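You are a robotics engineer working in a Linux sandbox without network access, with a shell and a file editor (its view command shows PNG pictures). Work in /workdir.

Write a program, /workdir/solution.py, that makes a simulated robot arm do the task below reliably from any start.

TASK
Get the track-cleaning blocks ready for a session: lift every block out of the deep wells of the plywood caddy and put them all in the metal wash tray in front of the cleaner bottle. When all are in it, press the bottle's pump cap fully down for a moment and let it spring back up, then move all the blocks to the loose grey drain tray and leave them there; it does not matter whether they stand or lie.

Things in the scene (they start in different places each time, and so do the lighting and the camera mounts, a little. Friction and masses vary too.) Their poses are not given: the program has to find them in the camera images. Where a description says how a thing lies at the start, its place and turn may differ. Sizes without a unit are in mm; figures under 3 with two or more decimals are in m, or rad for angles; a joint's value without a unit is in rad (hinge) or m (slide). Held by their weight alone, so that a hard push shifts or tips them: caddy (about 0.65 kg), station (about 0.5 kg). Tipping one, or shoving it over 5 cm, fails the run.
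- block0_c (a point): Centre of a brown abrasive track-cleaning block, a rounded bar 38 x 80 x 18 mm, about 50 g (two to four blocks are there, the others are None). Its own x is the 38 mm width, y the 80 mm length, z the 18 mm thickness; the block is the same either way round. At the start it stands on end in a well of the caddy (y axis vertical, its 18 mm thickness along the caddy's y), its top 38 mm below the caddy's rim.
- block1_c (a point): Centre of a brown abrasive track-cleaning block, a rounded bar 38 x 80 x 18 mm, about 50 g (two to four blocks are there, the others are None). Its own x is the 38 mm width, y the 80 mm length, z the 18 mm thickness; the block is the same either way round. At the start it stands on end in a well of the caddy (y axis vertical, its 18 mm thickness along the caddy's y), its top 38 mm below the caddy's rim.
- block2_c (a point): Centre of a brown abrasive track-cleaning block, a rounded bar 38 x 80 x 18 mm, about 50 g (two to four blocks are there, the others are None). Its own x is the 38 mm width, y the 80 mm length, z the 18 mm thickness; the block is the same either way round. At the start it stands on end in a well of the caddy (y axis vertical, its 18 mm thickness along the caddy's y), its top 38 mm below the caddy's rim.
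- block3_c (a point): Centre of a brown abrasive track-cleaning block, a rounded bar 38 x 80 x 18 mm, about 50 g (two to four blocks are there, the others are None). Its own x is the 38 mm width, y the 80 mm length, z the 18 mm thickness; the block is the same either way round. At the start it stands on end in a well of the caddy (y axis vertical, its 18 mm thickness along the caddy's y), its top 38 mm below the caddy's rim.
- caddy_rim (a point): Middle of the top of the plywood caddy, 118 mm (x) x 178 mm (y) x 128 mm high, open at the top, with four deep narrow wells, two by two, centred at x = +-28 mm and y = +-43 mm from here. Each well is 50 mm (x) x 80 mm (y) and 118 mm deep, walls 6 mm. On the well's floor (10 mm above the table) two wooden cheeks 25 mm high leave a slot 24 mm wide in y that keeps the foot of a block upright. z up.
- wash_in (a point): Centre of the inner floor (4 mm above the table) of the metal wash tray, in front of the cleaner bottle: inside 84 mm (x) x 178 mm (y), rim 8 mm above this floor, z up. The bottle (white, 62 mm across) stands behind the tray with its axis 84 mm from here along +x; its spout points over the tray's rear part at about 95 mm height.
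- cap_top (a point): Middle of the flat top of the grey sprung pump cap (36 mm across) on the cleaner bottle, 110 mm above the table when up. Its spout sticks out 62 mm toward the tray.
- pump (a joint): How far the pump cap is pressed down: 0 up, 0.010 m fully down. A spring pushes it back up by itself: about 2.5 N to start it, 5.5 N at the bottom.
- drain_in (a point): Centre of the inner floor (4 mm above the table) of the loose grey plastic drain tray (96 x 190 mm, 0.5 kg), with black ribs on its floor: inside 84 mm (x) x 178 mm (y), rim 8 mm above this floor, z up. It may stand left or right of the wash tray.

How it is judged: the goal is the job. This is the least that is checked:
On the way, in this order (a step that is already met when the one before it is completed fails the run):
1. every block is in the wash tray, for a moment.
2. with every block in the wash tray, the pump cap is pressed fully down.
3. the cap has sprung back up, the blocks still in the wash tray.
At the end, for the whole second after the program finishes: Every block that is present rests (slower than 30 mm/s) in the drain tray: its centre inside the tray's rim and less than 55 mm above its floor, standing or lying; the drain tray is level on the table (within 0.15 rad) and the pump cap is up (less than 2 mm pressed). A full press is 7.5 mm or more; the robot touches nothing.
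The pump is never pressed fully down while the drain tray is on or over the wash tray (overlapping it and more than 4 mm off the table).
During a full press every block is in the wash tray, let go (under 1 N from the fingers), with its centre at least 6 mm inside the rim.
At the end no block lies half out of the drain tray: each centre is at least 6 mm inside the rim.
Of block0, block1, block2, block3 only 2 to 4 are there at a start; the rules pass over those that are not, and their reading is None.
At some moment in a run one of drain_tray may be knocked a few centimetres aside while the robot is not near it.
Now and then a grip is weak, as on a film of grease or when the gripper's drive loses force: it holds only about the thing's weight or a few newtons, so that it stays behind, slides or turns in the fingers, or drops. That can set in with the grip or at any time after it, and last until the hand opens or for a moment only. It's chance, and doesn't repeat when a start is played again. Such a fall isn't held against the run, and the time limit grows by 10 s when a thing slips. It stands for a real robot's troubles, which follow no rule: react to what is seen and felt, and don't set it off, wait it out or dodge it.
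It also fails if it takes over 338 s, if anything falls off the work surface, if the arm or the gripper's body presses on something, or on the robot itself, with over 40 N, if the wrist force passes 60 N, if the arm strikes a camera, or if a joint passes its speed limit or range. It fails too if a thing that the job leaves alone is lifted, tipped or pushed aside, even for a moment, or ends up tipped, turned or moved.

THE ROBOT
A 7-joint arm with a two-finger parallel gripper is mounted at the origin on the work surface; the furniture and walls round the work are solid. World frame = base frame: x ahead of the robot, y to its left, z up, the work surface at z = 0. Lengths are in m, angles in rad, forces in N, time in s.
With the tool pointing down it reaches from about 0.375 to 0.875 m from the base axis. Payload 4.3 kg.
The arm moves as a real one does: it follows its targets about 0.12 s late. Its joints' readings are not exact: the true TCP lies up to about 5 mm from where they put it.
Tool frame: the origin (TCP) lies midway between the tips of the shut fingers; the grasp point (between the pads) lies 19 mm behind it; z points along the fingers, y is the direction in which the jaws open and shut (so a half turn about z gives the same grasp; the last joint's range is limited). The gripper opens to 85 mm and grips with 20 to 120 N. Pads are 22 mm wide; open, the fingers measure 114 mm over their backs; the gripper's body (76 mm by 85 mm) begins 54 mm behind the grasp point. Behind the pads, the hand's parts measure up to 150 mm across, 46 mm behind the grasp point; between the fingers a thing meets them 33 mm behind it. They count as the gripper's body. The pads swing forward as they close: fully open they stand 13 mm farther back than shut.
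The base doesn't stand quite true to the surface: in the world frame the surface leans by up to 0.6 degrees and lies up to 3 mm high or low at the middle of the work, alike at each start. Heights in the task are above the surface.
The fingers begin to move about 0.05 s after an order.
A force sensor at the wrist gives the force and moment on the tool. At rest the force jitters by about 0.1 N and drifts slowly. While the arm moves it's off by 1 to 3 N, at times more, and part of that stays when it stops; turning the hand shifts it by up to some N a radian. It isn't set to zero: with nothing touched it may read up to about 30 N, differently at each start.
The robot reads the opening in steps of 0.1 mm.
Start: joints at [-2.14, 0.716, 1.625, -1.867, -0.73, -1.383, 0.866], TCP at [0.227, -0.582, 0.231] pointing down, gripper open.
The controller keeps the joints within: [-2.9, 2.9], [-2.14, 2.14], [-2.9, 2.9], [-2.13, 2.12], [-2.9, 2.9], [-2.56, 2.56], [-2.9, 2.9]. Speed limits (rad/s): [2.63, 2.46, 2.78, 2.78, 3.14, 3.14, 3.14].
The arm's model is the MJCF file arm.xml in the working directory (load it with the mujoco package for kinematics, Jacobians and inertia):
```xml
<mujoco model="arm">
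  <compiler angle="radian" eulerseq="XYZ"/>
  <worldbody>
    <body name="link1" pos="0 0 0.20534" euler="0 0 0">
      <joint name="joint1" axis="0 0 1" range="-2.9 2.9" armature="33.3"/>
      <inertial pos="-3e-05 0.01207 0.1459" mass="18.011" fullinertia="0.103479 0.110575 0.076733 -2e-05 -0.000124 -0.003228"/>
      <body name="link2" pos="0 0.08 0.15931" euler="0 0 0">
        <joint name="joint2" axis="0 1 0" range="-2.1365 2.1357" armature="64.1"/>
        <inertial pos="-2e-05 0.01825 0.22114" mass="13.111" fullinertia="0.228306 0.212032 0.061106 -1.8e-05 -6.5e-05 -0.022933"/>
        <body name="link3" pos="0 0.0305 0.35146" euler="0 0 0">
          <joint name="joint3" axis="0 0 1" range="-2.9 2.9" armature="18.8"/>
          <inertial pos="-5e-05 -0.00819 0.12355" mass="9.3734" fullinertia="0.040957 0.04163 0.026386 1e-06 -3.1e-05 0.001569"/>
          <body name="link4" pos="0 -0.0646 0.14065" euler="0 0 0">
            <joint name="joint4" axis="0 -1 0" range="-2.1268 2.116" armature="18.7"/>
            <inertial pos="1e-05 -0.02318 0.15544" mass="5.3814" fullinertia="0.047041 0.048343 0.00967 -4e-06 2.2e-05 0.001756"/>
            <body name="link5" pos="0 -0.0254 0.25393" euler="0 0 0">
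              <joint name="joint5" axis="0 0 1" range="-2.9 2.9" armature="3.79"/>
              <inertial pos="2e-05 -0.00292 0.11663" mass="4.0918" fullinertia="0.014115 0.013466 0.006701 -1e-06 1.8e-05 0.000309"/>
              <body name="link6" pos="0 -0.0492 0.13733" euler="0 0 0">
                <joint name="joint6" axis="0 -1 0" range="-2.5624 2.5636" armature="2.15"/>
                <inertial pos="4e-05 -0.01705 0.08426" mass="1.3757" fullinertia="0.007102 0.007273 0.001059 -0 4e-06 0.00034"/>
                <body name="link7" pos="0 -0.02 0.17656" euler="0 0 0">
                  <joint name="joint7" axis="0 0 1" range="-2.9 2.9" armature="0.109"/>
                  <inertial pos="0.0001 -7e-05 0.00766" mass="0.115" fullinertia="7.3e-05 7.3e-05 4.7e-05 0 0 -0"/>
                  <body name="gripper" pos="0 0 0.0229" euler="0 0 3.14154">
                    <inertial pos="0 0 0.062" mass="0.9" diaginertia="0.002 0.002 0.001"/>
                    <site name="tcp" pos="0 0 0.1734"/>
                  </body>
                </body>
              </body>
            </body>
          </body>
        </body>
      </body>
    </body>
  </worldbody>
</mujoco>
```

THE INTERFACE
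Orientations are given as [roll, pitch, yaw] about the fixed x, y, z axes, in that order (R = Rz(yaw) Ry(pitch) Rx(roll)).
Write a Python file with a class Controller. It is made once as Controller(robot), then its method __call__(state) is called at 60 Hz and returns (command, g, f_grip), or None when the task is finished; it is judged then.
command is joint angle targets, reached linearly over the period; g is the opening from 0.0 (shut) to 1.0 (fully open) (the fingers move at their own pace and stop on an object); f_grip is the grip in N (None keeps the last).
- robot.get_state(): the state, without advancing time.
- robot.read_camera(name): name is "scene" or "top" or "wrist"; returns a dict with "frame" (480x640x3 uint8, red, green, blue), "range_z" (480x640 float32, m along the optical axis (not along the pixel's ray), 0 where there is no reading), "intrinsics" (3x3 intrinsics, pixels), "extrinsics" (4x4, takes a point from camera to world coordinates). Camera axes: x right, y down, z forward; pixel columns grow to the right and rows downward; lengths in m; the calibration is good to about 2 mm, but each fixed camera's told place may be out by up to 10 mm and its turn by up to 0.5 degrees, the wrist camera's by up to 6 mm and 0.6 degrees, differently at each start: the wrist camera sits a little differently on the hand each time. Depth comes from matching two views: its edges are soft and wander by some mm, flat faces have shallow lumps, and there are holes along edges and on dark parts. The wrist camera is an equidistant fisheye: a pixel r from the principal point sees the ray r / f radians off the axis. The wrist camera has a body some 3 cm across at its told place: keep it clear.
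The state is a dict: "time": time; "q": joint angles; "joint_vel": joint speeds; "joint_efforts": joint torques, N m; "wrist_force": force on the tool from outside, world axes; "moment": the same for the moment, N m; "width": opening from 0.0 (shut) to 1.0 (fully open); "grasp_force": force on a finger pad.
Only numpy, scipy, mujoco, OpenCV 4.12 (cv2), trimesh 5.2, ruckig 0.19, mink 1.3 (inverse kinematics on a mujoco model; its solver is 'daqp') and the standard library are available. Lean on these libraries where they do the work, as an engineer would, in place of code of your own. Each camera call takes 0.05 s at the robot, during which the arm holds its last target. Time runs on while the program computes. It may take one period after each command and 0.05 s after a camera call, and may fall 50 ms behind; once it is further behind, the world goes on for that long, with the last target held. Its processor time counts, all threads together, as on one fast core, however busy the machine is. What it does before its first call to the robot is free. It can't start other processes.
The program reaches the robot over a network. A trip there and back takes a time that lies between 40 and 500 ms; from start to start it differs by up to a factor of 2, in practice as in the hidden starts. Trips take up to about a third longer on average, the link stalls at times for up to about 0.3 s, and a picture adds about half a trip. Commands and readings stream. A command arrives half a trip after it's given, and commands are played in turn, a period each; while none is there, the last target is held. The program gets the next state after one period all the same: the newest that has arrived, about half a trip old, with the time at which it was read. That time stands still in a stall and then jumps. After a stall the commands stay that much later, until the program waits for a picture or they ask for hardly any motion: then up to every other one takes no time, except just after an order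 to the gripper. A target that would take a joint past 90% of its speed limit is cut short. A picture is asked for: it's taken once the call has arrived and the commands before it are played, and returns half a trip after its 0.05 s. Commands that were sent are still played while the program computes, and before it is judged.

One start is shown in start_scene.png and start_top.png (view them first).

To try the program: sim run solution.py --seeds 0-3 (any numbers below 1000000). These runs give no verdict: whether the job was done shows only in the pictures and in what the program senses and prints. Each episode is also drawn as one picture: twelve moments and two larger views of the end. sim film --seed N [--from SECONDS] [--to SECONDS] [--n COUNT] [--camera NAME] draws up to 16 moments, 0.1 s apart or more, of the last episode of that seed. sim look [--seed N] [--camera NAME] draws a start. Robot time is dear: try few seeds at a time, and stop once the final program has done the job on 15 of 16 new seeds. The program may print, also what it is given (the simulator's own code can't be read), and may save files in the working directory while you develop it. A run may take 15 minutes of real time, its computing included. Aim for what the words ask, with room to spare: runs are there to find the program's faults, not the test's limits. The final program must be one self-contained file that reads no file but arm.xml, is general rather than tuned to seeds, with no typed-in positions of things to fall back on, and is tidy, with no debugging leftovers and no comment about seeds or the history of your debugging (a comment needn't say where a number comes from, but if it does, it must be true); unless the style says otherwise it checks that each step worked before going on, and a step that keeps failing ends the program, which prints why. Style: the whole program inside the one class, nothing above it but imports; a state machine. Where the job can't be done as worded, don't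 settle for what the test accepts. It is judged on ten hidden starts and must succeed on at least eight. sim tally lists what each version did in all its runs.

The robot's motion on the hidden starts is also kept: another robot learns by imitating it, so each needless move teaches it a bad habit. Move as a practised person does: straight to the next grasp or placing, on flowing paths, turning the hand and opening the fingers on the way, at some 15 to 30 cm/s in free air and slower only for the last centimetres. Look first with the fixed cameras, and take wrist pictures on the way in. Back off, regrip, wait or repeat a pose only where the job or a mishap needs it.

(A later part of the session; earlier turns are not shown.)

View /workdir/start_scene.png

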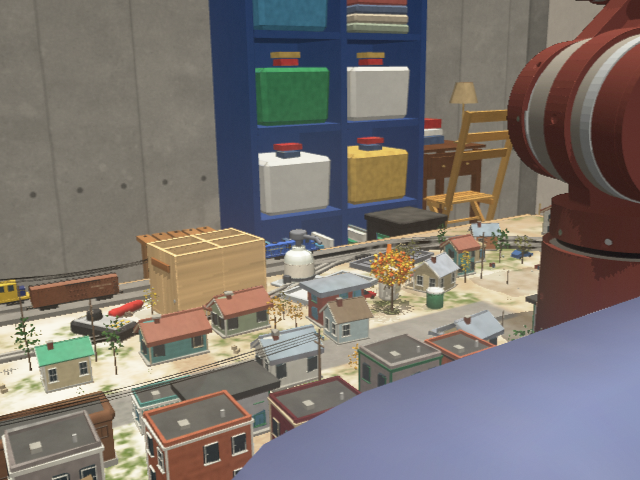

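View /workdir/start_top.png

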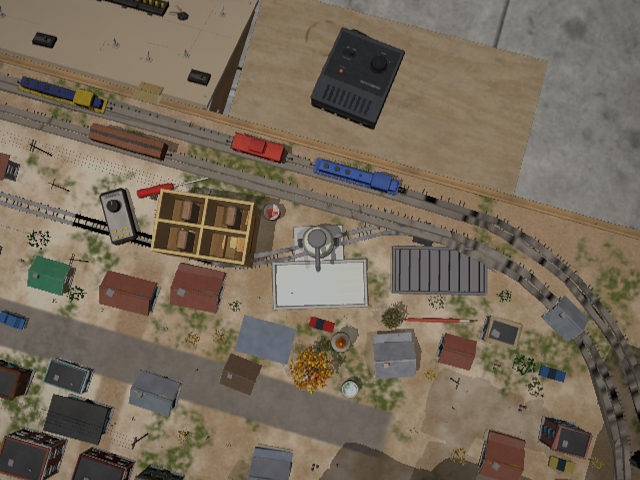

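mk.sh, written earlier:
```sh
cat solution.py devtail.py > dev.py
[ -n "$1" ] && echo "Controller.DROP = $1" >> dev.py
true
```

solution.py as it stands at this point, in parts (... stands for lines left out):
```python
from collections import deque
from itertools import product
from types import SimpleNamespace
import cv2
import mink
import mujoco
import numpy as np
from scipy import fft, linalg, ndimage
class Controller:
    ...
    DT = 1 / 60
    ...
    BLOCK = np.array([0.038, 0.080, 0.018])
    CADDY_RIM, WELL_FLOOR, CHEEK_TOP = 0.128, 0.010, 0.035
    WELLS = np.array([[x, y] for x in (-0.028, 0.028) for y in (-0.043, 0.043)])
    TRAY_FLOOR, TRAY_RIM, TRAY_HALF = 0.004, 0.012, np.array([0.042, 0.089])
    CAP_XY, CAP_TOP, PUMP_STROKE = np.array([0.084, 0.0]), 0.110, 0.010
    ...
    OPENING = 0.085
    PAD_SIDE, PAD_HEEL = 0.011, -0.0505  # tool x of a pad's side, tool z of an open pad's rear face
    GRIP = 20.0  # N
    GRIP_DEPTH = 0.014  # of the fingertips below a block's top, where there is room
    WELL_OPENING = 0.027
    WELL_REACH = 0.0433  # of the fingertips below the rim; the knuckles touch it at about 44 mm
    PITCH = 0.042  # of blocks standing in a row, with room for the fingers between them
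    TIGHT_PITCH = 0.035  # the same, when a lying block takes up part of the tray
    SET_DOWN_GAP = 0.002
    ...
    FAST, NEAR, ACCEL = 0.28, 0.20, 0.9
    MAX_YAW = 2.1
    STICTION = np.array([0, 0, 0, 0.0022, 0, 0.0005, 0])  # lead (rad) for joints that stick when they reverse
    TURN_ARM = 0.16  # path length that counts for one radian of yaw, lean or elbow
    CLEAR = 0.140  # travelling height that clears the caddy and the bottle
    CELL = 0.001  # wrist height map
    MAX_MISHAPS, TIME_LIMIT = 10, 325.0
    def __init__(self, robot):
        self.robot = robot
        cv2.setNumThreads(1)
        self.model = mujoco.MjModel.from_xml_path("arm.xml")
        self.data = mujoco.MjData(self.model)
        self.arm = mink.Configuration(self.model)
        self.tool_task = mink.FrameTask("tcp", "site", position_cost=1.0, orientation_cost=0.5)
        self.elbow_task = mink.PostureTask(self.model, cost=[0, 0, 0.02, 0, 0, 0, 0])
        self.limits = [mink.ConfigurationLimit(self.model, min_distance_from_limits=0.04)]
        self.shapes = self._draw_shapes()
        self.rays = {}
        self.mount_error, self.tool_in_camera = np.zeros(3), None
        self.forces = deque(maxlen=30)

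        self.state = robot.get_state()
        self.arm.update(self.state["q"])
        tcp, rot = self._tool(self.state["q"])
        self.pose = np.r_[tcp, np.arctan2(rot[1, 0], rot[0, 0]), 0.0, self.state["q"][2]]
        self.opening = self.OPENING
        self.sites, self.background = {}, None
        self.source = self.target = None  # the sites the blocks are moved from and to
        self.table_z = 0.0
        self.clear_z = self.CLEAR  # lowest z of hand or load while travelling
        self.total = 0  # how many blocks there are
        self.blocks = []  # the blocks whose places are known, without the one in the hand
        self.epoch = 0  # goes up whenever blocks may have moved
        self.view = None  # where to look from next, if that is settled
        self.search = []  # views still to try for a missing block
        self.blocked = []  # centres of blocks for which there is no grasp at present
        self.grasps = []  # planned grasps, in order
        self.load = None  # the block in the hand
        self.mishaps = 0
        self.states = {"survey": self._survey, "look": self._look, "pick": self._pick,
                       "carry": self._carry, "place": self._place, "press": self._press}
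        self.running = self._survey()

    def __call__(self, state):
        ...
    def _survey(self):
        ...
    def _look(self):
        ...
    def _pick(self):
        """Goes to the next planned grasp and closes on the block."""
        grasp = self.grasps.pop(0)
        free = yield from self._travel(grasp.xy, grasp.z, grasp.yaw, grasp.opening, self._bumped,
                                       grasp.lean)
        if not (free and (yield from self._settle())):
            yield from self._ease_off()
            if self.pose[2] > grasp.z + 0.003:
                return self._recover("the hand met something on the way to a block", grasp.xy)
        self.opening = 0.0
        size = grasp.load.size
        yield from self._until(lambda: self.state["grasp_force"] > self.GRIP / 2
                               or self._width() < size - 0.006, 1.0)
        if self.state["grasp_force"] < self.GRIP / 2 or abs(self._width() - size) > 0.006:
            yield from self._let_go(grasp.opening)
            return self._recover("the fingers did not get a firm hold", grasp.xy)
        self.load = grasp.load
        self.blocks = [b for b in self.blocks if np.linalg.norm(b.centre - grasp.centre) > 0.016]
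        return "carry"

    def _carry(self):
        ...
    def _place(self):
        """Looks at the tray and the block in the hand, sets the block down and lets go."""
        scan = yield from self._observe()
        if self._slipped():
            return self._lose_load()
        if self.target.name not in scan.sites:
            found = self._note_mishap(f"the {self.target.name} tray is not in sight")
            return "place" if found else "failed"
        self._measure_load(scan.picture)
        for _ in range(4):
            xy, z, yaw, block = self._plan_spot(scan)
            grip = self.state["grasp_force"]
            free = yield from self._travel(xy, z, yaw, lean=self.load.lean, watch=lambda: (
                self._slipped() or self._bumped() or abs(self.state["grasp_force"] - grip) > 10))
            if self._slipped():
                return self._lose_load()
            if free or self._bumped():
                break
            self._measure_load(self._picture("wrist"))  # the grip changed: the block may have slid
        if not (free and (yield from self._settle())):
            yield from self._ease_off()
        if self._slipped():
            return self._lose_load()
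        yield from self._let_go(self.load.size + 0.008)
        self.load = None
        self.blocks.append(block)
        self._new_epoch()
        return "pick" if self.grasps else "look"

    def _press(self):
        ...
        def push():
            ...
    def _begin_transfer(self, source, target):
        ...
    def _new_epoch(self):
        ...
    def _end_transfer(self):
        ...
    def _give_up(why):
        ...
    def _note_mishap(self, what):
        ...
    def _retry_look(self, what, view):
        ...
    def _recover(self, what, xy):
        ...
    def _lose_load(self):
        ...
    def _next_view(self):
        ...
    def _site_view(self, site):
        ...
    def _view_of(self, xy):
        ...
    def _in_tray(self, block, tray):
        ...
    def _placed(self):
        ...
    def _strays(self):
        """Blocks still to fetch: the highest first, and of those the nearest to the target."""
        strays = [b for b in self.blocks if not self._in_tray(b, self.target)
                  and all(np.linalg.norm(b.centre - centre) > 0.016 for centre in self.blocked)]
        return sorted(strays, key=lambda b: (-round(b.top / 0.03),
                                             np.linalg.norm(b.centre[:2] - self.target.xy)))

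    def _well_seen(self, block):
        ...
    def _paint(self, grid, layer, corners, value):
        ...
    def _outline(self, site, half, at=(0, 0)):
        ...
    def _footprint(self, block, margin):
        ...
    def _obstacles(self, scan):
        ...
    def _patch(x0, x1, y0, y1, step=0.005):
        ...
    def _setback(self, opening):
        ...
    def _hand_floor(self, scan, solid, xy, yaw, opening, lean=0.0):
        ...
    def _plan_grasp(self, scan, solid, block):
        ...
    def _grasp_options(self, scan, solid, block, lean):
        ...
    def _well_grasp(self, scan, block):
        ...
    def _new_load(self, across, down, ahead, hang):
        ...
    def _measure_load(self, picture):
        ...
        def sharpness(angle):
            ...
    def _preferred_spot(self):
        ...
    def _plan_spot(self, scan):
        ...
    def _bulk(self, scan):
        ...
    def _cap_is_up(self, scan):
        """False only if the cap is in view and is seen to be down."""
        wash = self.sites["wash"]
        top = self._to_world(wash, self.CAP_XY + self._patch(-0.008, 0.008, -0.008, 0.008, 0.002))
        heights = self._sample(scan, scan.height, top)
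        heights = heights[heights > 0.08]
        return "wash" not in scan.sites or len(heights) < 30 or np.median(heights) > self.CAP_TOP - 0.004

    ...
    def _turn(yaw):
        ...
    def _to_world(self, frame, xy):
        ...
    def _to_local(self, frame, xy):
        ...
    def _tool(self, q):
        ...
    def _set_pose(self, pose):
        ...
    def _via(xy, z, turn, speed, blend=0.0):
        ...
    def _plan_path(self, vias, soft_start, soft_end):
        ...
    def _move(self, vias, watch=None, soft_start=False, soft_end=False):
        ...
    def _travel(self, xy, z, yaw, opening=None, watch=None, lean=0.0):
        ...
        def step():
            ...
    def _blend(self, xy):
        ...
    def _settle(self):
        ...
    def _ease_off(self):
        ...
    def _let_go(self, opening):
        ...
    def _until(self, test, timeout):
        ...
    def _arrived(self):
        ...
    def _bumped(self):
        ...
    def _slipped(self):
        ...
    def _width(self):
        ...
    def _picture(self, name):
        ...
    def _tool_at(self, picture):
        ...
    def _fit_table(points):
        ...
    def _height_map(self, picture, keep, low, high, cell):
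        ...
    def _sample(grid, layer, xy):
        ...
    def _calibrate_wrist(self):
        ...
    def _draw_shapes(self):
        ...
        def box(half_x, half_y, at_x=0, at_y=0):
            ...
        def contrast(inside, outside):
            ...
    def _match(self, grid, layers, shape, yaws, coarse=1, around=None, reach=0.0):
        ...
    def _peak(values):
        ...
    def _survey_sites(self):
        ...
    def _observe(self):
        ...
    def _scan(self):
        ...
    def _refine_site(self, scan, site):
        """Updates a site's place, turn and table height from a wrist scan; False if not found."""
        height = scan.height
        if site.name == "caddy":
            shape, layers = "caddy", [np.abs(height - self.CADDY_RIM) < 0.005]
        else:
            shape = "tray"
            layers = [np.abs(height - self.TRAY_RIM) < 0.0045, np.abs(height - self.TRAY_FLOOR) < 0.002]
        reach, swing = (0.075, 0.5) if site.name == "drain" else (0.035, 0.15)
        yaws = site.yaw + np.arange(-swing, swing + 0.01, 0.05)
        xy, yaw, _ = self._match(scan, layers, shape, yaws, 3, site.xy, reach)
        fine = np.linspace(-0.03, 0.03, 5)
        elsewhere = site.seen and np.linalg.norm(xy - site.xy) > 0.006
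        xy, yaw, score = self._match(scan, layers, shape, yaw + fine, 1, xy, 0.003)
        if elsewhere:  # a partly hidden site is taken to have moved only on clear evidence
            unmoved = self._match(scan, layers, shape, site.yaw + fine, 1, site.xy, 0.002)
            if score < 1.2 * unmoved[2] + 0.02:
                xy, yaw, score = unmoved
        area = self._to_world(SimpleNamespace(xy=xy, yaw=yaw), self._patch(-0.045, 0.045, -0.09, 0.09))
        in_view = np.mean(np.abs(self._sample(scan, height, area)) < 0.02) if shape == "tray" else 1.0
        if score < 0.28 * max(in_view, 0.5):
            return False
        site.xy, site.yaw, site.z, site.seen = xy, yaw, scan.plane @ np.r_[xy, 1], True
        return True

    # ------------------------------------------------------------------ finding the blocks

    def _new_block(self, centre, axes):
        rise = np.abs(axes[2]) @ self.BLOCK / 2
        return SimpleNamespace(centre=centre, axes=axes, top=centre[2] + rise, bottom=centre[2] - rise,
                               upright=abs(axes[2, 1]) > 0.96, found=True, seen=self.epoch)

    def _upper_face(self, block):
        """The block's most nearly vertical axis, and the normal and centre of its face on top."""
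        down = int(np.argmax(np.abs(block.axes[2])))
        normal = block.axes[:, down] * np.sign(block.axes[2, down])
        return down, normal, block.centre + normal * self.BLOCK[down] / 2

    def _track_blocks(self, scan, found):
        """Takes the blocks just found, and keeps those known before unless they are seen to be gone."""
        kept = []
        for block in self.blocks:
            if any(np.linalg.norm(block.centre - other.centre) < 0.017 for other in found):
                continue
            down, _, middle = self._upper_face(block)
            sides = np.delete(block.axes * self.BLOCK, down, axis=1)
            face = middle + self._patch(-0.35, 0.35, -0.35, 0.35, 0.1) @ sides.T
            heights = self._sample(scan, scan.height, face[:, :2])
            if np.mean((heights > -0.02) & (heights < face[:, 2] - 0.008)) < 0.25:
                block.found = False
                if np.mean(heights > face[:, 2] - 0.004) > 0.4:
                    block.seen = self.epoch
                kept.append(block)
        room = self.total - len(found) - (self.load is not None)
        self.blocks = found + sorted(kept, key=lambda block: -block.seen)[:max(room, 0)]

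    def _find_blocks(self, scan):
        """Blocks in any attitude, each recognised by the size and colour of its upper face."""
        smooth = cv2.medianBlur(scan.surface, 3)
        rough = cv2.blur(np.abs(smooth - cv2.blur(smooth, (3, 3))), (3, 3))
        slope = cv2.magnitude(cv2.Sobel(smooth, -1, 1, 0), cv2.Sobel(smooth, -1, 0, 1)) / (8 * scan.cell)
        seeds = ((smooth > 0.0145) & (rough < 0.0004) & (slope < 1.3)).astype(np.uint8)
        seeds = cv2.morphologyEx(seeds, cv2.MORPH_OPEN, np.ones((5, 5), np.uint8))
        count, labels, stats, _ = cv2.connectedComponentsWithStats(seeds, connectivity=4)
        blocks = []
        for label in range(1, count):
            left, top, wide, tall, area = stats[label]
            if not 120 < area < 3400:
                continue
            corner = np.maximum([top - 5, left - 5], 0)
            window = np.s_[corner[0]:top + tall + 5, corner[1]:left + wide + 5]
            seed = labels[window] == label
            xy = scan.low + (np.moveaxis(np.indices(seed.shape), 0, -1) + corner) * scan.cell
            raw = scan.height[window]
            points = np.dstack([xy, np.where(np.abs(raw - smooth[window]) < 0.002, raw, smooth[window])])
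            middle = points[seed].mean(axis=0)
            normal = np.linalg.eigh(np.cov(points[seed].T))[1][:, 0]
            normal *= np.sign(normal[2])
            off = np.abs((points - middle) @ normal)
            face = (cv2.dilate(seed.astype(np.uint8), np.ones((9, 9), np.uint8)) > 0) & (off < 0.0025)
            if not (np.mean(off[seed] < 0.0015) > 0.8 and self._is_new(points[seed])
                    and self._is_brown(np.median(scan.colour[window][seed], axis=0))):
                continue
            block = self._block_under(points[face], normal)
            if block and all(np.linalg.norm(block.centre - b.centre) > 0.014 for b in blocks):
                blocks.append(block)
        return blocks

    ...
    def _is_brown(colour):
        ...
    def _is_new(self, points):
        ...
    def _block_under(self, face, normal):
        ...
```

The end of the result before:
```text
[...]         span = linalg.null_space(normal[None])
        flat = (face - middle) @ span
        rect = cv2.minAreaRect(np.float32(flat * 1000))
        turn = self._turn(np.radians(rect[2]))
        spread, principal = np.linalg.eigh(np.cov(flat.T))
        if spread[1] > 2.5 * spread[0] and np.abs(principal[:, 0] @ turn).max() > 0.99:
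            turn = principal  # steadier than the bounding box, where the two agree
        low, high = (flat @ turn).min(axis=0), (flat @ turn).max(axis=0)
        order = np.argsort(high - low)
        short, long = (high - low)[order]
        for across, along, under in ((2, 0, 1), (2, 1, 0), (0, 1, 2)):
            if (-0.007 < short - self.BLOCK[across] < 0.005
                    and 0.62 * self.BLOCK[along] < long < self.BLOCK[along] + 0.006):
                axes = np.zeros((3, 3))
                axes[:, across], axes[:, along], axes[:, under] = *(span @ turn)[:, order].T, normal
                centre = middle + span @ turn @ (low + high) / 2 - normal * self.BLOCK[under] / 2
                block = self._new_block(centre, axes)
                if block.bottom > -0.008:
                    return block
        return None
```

```bash
cd /workdir; python - <<'E'
s=open('solution.py').read()
def rep(a,b):
    global s
    assert s.count(a)==1,a
    s=s.replace(a,b)
rep("            if any(np.linalg.norm(block.centre - other.centre) < 0.017 for other in found):\n","            if any(self._overlaps(other, block.centre) for other in found):\n")
rep("if np.linalg.norm(b.centre - grasp.centre) > 0.016]","if not self._overlaps(b, grasp.centre)]")
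rep("and all(np.linalg.norm(b.centre - centre) > 0.016 for centre in self.blocked)]","and not any(self._overlaps(b, centre) for centre in self.blocked)]")
rep("if block and all(np.linalg.norm(block.centre - b.centre) > 0.014 for b in blocks):","if block and not any(self._overlaps(other, block.centre) for other in blocks):")
rep('''    def _upper_face(''','''    def _overlaps(self, block, centre):
        """Whether a block centred there could only be this same block."""
        return np.all(np.abs((centre - block.centre) @ block.axes) < self.BLOCK / 2 + 0.005)

    def _upper_face(''')
rep('''            yield from self._ease_off()
        if self._slipped():
            return self._lose_load()
        yield from self._let_go(self.load''','''            yield from self._ease_off()
        if self._slipped():
            return self._lose_load()
        if self.pose[2] > z + 0.02:
            return "carry" if self._note_mishap("the block was stopped short of its place") else "failed"
        yield from self._let_go(self.load''')
rep('''            found = self._note_mishap(f"the {self.target.name} tray is not in sight")
            return "place" if found else "failed"
''','''            return "place" if self._note_mishap(f"the {self.target.name} tray is not in sight") else "failed"
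''')
rep("self.CAP_TOP - 0.004","self.CAP_TOP - 0.002")
rep("(0.075, 0.5) if","(0.085, 0.5) if")
rep("        self.opening = self.OPENING\n","        self.opening = self.OPENING\n\n")
rep("self.search = []  # views still","self.search = []  # views (xy, height, yaw) still")
open('solution.py','w').write(s)
E
sh mk.sh "[(2,110),(4,150),(6,60)]"; sim run dev.py --seeds 12-15 | grep -v drawn | grep -vE "carry .*gf2[0-9]" | sed -E 's/ err\[[^]]*\]//; s/ lean0.00//g' | cut -c1-190
```

```text
seed 12: ran (70.08 s, 0.07 s of it while the program computed)
  peaks (forces smoothed over 0.04 s; joint_speed as a share of its limit): {'wrist_N': 20.78, 'joint_speed': 0.64}
  printed:
    id 81041
       0.0 look  2.6s [caddy 0.68 d[-1. -6.] 0.00] 0/3 c(-33,43,t90) c(-31,-43,t90) c(27,-41,t90) -> pick
       2.6 pick  2.0s Fz+4 Fxy3 w17.5 gf6  hang74.9 op27 yaw-0.01
       6.7 place 1.9s Fz+3 Fxy3 w20.5 gf0 [wash 0.61 d[-3. -0.] 0.01] 0/3 c(-31,-43,t90~) c(27,-41,t90~) hang75.4 ahead0.0 spot[-11.  51.] gap2.3 yaw0.00
       8.6 pick  3.2s Fz+3 Fxy3 w17.5 gf6  hang75.4 op27 yaw-0.01
    13.9 s: the block slipped from the fingers
      11.8 carry 2.1s Fz+2 Fxy4 w25.7 gf0 
      13.9 look  0.6s [wash 0.59 d[0. 0.] -0.01] 1/3 w(-18,3,t22 L) d(-39,-133,t18 L) c(-31,-43,t90?) -> look
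      14.5 look  1.6s [caddy 0.69 d[-1. -0.] 0.01] 1/3 c(-33,-42,t90) w(-18,3,t22 L~) d(-39,-133,t18 L~) -> pick
      16.0 pick  1.9s Fz+2 Fxy4 w17.5 gf6  hang75.1 op27 yaw-0.01
      20.3 place 2.2s Fz+11 Fxy4 w21.6 gf0 [wash 0.54 d[-0.  0.] 0.00] 1/3 w(-17,3,t22 L) d(-39,-134,t18 L) hang75.6 ahead1.0 spot[-11.  55.] gap2.4 yaw0.00 hang75.7 ahead0.9 spot[-11.  55.]
      22.5 look  1.1s 2/3 w(-19,-5,t22 L) w(-11,57,t84) d(-39,-134,t18 L) -> pick
      23.6 pick  2.9s Fz+2 Fxy4 w38.5 gf0  hang10.3 op48 yaw-1.56
    29.6 s: the block slipped from the fingers
      28.1 place 1.5s Fz+4 Fxy4 w45.7 gf0 [wash 0.41 d[ 1. -1.] 0.01] 2/3 w(-20,-4,t22 L~) w(-11,57,t84~) hang10.5 ahead1.3 spot[-11. -52.] gap21.0 yaw-1.57
    31.4 s: all 3 blocks are in the wash tray
      29.6 look  1.8s [wash 0.12 d[-8.  5.] -0.08] 3/3 w(-19,3,t22 L) w(11,-72,t33 L) w(-9,54,t84) -> press
      31.4 press 3.4s Fz+3 Fxy3 w-0.0 gf3 
      34.9 look  1.2s [wash 0.49 d[-3.  0.] -0.00] 0/3 w(-19,3,t22 L) w(11,-71,t34 L) w(-10,55,t84) -> pick
      36.0 pick  2.0s Fz+3 Fxy3 w19.7 gf0  hang65.9 op28 yaw-0.28
      40.1 place 2.1s Fz+4 Fxy3 w22.0 gf0 [drain 0.56 d[12. 27.] 0.00] 0/3 w(-19,3,t22 L~) w(11,-71,t34 L~) hang66.5 ahead-1.0 spot[-0. 51.] gap2.0 yaw0.00
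      42.2 look  2.1s [wash 0.53 d[-0.  0.] -0.00] 1/3 w(-18,3,t22 L) w(11,-72,t34 L) d(-0,51,t84?) -> pick
      44.4 pick  2.3s Fz+4 Fxy4 w80.6 gf0  hang-6.8 op85 yaw-0.33
    48.4 s: the block slipped from the fingers
      46.6 carry 1.8s Fz+2 Fxy6 w51.4 gf0 
      48.4 look  0.9s 1/3 w(7,-72,t34 L) w(-8,60,t31 L) d(-1,50,t84) -> look
      49.2 look  1.1s [wash 0.52 d[-1.  0.] -0.01] 1/3 w(11,-70,t33 L) w(-6,59,t31 L) d(-1,50,t84~) -> pick
      50.4 pick  2.9s Fz+3 Fxy4 w37.9 gf3  hang6.9 op49 yaw-1.41
      55.3 place 2.0s Fz+2 Fxy4 w40.8 gf0 [drain 0.43 d[ 1. -1.] -0.00] 1/3 w(11,-70,t33 L~) d(-3,50,t84~) hang2.9 ahead-6.2 lean-0.10 spot[ -0. -44.] gap3.2 yaw-1.57
      57.3 look  2.6s [wash 0.60 d[1. 0.] 0.00] 2/3 w(11,-71,t33 L) d(-3,50,t84?) d(-0,-44,t22 L?) -> pick
      59.9 pick  2.6s Fz+2 Fxy3 w39.1 gf0  hang9.2 op49 yaw1.02
      64.7 place 2.1s Fz+0 Fxy4 w42.0 gf0 [drain 0.57 d[-2. -1.] 0.00] 2/3 d(-1,-43,t22 L) d(-0,53,t84) hang3.8 ahead-3.5 lean-0.14 spot[ -0. -44.] gap21.4 yaw1.57
    68.6 s: all 3 blocks are in the drain tray
      66.7 look  1.9s [drain 0.53 d[1. 2.] -0.00] 3/3 d(-0,-44,t40 L) d(1,51,t84) d(-1,-44,t22 L~) -> done
seed 13: ran (82.28 s, 0.18 s of it while the program computed)
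  peaks (forces smoothed over 0.04 s; joint_speed as a share of its limit): {'wrist_N': 14.88, 'joint_speed': 0.74}
  printed:
    id 59839
       0.0 look  2.8s [caddy 0.67 d[-8. -4.] 0.00] 0/3 c(-31,-42,t90) c(-31,42,t90) c(28,-43,t90) -> pick
       2.8 pick  1.9s Fz+4 Fxy3 w17.5 gf6  hang75.1 op27 yaw-0.07
       6.7 place 2.1s Fz+3 Fxy3 w21.7 gf0 [wash 0.59 d[-3. -2.] -0.00] 0/3 c(-31,-42,t90~) c(28,-43,t90~) hang75.6 ahead1.5 spot[-11.  51.] gap1.7 yaw0.00
       8.8 pick  3.0s Fz+3 Fxy3 w17.5 gf6  hang75.2 op27 yaw-0.07
    14.0 s: the block slipped from the fingers
      13.9 place 0.1s Fz+1 Fxy1 w22.9 gf0 [wash 0.56 d[0. 0.] 0.00] 2/3 w(-10,52,t84) w(1,22,t82)
      14.0 look  1.0s [wash 0.59 d[0. 0.] -0.00] 1/3 w(-11,-7,t22 L) w(5,116,t34 L) -> look
      15.0 look  1.1s [wash 0.56 d[-0. -0.] -0.00] 1/3 w(-12,-6,t22 L) w(5,118,t34 L) -> pick
      16.1 pick  2.7s Fz+2 Fxy4 w39.6 gf0  hang13.5 op49 yaw0.92
      20.6 place 2.5s Fz+3 Fxy3 w42.4 gf0 [wash 0.51 d[ 0. -0.] 0.00] 1/3 w(-12,-4,t22 L) hang3.3 ahead12.0 lean-0.18 spot[-11. -44.] gap20.7 yaw1.57
      23.1 look  1.9s [wash 0.50 d[0. 0.] 0.00] 2/3 w(-11,-43,t40 L) w(-12,-4,t22 L~) -> look
      25.0 look  1.1s [caddy 0.68 d[-1.  1.] -0.00] [wash 0.56 d[1. 0.] -0.00] 2/3 w(-12,-44,t40 L) c(28,-44,t90) w(-13,-5,t22 L~) -> look
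      26.1 look  1.2s [caddy 0.68 d[ 1. -1.] 0.00] 2/3 w(-11,-48,t40 L) c(27,-43,t90) w(-13,-5,t22 L~) -> pick
      27.3 pick  2.0s Fz+2 Fxy3 w17.5 gf6  hang74.8 op27 yaw-0.08
    32.2 s: the block slipped from the fingers
      31.6 place 0.6s Fz+3 Fxy1 w25.9 gf0 [wash 0.44 d[-1. -1.] 0.00] 2/3 w(-11,-42,t40 L) w(-11,-4,t22 L~) hang75.7 ahead-1.5 spot[-11.  51.] gap1.7 yaw0.00
      32.2 look  0.5s [wash 0.50 d[ 0. -0.] 0.00] 2/3 w(-11,-42,t40 L) w(91,72,t38 L) w(-12,-4,t22 L~) -> look
      32.8 look  1.0s [wash 0.33 d[-0.  1.] -0.00] 2/3 w(-11,-45,t40 L) w(91,71,t38 L) w(-11,-4,t22 L~) -> pick
      33.7 pick  2.3s Fz+5 Fxy5 w19.7 gf0  hang23.9 op28 yaw0.09
      38.1 place 2.1s Fz+4 Fxy4 w19.7 gf0 [wash 0.62 d[-1.  1.] 0.02] 2/3 w(-12,-42,t40 L) w(-11,-5,t22 L~) hang24.0 ahead-15.0 spot[ 19. -52.] gap20.8 yaw1.57
      40.2 look  1.8s [wash 0.35 d[-0. -1.] 0.00] 2/3 w(-13,-43,t40 L) w(-11,-3,t22 L~) -> look
    43.1 s: all 3 blocks are in the wash tray
      42.0 look  1.0s [caddy 0.68 d[-1.  1.] 0.00] [wash 0.41 d[1. 0.] -0.00] 3/3 w(-13,-43,t40 L) w(30,-43,t32 L) w(-11,-4,t22 L~) -> press
      43.1 press 2.9s Fz+6 Fxy4 w-0.0 gf4 
      45.9 look  1.2s [wash 0.35 d[-3.  1.] -0.03] 0/3 w(-13,-42,t40 L) w(31,-50,t32 L) w(-8,-5,t22 L~) -> pick
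      47.1 pick  2.9s Fz+2 Fxy5 w39.7 gf0  hang28.8 op48 yaw-1.61 lean-0.25
    51.6 s: the block slipped from the fingers
      50.0 carry 1.5s Fz+0 Fxy4 w45.9 gf0 
      51.6 look  1.5s [wash 0.38 d[ 0. -0.] 0.00] 0/3 w(-29,3,t33 L) w(23,-58,t30 L) w(13,71,t33 L) -> pick
      53.0 pick  2.8s Fz+3 Fxy4 w38.1 gf3  hang9.2 op49 yaw0.87
      57.4 place 2.2s Fz+3 Fxy4 w41.0 gf0 [drain 0.63 d[-6. -2.] -0.00] 0/3 w(-29,3,t33 L~) w(23,-58,t30 L~) hang3.8 ahead0.3 lean0.12 spot[  0. -44.] gap3.0 yaw1.57
      59.5 look  2.2s [wash 0.43 d[0. 1.] -0.00] 1/3 w(-31,1,t34 L) w(23,-49,t30 L) d(15,-64,t22 L) -> pick
      61.7 pick  3.1s Fz+4 Fxy4 w41.2 gf0  hang9.7 op51 yaw-1.34
      66.9 place 2.3s Fz+5 Fxy4 w42.2 gf0 [drain -0.02 d[ 10. -31.] -0.01] 1/3 d(-4,-38,t22 L) w(23,-49,t30 L~) hang3.3 ahead6.2 lean-0.08 spot[ -0. -44.] gap21.4 yaw-1.57
      69.2 look  2.4s [wash 0.55 d[0. 0.] -0.00] 2/3 w(22,-47,t29 L) d(1,-47,t40 L) d(-4,-38,t22 L~) -> pick
      71.6 pick  2.9s Fz+2 Fxy5 w40.2 gf0  hang8.6 op51 yaw1.40
      76.4 place 2.4s Fz+5 Fxy4 w42.2 gf0 [drain 0.55 d[2. 0.] -0.00] 2/3 d(-2,-37,t40 L) d(-6,-39,t22 L~) hang5.2 ahead7.3 spot[ 0. 48.] gap11.0 yaw1.57
    80.7 s: all 3 blocks are in the drain tray
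      78.8 look  1.9s [drain 0.60 d[ 0. -1.] -0.00] 3/3 d(-1,-45,t40 L) d(1,48,t22 L) d(-6,-38,t22 L~) -> done
seed 14: ran (35.81 s, 0.12 s of it while the program computed)
  peaks (forces smoothed over 0.04 s; joint_speed as a share of its limit): {'wrist_N': 18.27, 'joint_speed': 0.44}
  printed:
    id 86393
       0.0 look  2.7s [caddy 0.68 d[-1. -7.] 0.00] 0/2 c(-31,42,t90) c(-29,-42,t90) -> pick
       2.7 pick  1.9s Fz+3 Fxy4 w18.7 gf0  hang74.9 op27 yaw0.09
       6.8 place 2.0s Fz+4 Fxy3 w22.8 gf0 [wash 0.64 d[-1. -1.] 0.00] 0/2 c(-29,-42,t90~) hang75.6 ahead-0.1 spot[-11.  34.] gap2.3 yaw0.00
       8.8 pick  3.3s Fz+3 Fxy3 w18.7 gf0  hang75.1 op27 yaw0.09
    14.3 s: the block slipped from the fingers
      12.1 carry 2.1s Fz+1 Fxy5 w25.9 gf0 
    14.8 s: all 2 blocks are in the wash tray
      14.3 look  0.6s [wash 0.63 d[-0.  1.] 0.01] 2/2 w(-9,39,t84) w(1,-8,t22 L) -> press
      14.8 press 3.0s Fz+5 Fxy3 w-0.0 gf2 
      17.8 look  1.2s [wash 0.66 d[-5. -2.] -0.01] 0/2 w(-9,41,t84) w(1,-7,t22 L) -> pick
      19.0 pick  2.0s Fz+3 Fxy4 w19.7 gf0  hang65.9 op28 yaw0.19
      22.9 place 2.0s Fz+3 Fxy3 w20.9 gf0 [drain 0.53 d[ 3. -2.] -0.02] 0/2 w(1,-7,t22 L~) hang66.1 ahead-1.5 spot[ 0. 34.] gap2.1 yaw0.00
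      24.9 look  1.9s [wash 0.71 d[-0.  1.] 0.00] 1/2 w(1,-8,t22 L) d(0,34,t84?) -> pick
      26.9 pick  3.1s Fz+3 Fxy5 w38.5 gf0  hang23.5 op48 yaw-1.44 lean0.25
    33.0 s: the block slipped from the fingers
      32.1 place 0.9s Fz+3 Fxy3 w45.9 gf0 [drain 0.13 d[ 12. -41.] 0.01] 1/2 d(-7,77,t84?) hang5.7 ahead-28.1 lean0.24 spot[  0. -44.] gap3.4 yaw-1.57
    34.3 s: all 2 blocks are in the drain tray
      33.0 look  1.3s [drain 0.55 d[-1.  1.] -0.00] 2/2 d(-5,77,t84) d(-6,-52,t30 L) -> done
seed 15: ran (39.63 s, 0.07 s of it while the program computed)
  peaks (forces smoothed over 0.04 s; joint_speed as a share of its limit): {'wrist_N': 21.51, 'joint_speed': 0.74}
  printed:
    id 3144
       0.0 look  4.1s [caddy 0.69 d[-2. -6.] 0.01] 0/3 c(-28,-43,t90) c(23,-43,t90) c(25,44,t90) -> pick
       4.1 pick  2.0s Fz+3 Fxy4 w18.7 gf0  hang74.8 op27 yaw-0.08
       8.2 place 2.5s Fz+0 Fxy2 w22.8 gf0 [wash 0.60 d[-4.  1.] -0.01] 0/3 c(23,-43,t90~) c(25,44,t90~) hang76.2 ahead3.4 spot[-11. -51.] gap2.0 yaw0.00
      10.7 pick  3.0s Fz+3 Fxy4 w17.5 gf7  hang74.7 op27 yaw-0.08
    15.9 s: the block slipped from the fingers
      15.7 place 0.2s Fz+2 Fxy1 w25.9 gf0 [wash 0.56 d[-0. -0.] -0.00] 1/3 w(-8,-48,t84) c(25,44,t90?) hang77.7 ahead0.0 spot[-11.  -9.] gap2.2 yaw0.00
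      15.9 look  0.5s [wash 0.61 d[0. 0.] -0.00] 1/3 w(-86,-61,t18 L) w(-9,-49,t84) c(25,44,t90?) -> look
      16.4 look  1.7s [caddy 0.67 d[2. 0.] 0.02] 1/3 c(27,44,t90) w(-86,-61,t18 L~) w(-9,-49,t84~) -> pick
      18.1 pick  1.9s Fz+3 Fxy5 w17.5 gf6  hang75.1 op27 yaw-0.06
      22.3 place 1.9s Fz+1 Fxy3 w21.7 gf0 [wash 0.57 d[-0. -0.] 0.00] 1/3 w(-85,-61,t18 L) w(-9,-49,t84) hang75.2 ahead-1.1 spot[-11.  -9.] gap2.2 yaw0.00
      24.2 look  1.2s [wash 0.68 d[1. 0.] 0.00] 2/3 w(-85,-61,t18 L) w(-12,-10,t84) w(-10,-50,t84) -> pick
    27.9 s: the hand met something on the way to a block
      25.5 pick  2.4s Fz+22 Fxy3 w48.1 gf11  hang26.0 op48 yaw1.53 lean-0.25
      27.9 look  1.9s 2/3 w(-85,-60,t18 L) w(-12,-9,t84) w(-10,-50,t84) -> pick
      29.8 pick  3.0s Fz+4 Fxy11 w39.7 gf0  hang25.4 op48 yaw1.52 lean-0.25
    36.2 s: the block slipped from the fingers
      34.3 place 1.9s Fz+2 Fxy3 w34.0 gf0 [wash 0.34 d[ 1. -4.] -0.00] 2/3 w(-13,-5,t84~) w(-11,-47,t84~) hang9.6 ahead18.5 lean-0.28 spot[-11.  48.] gap10.5 yaw-1.57 hang12.6 ahead18.5 lean
      36.2 look  0.7s [wash 0.56 d[-1.  3.] -0.00] 2/3 w(-134,23,t18 L) w(-10,-11,t84) w(-9,-49,t84) -> look
    Stopped: a block lies where the fingers cannot get at it
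      36.9 look  1.3s 2/3 w(-12,-11,t84) w(-10,-49,t84) w(-134,23,t18 L~) -> failed
4 run
```

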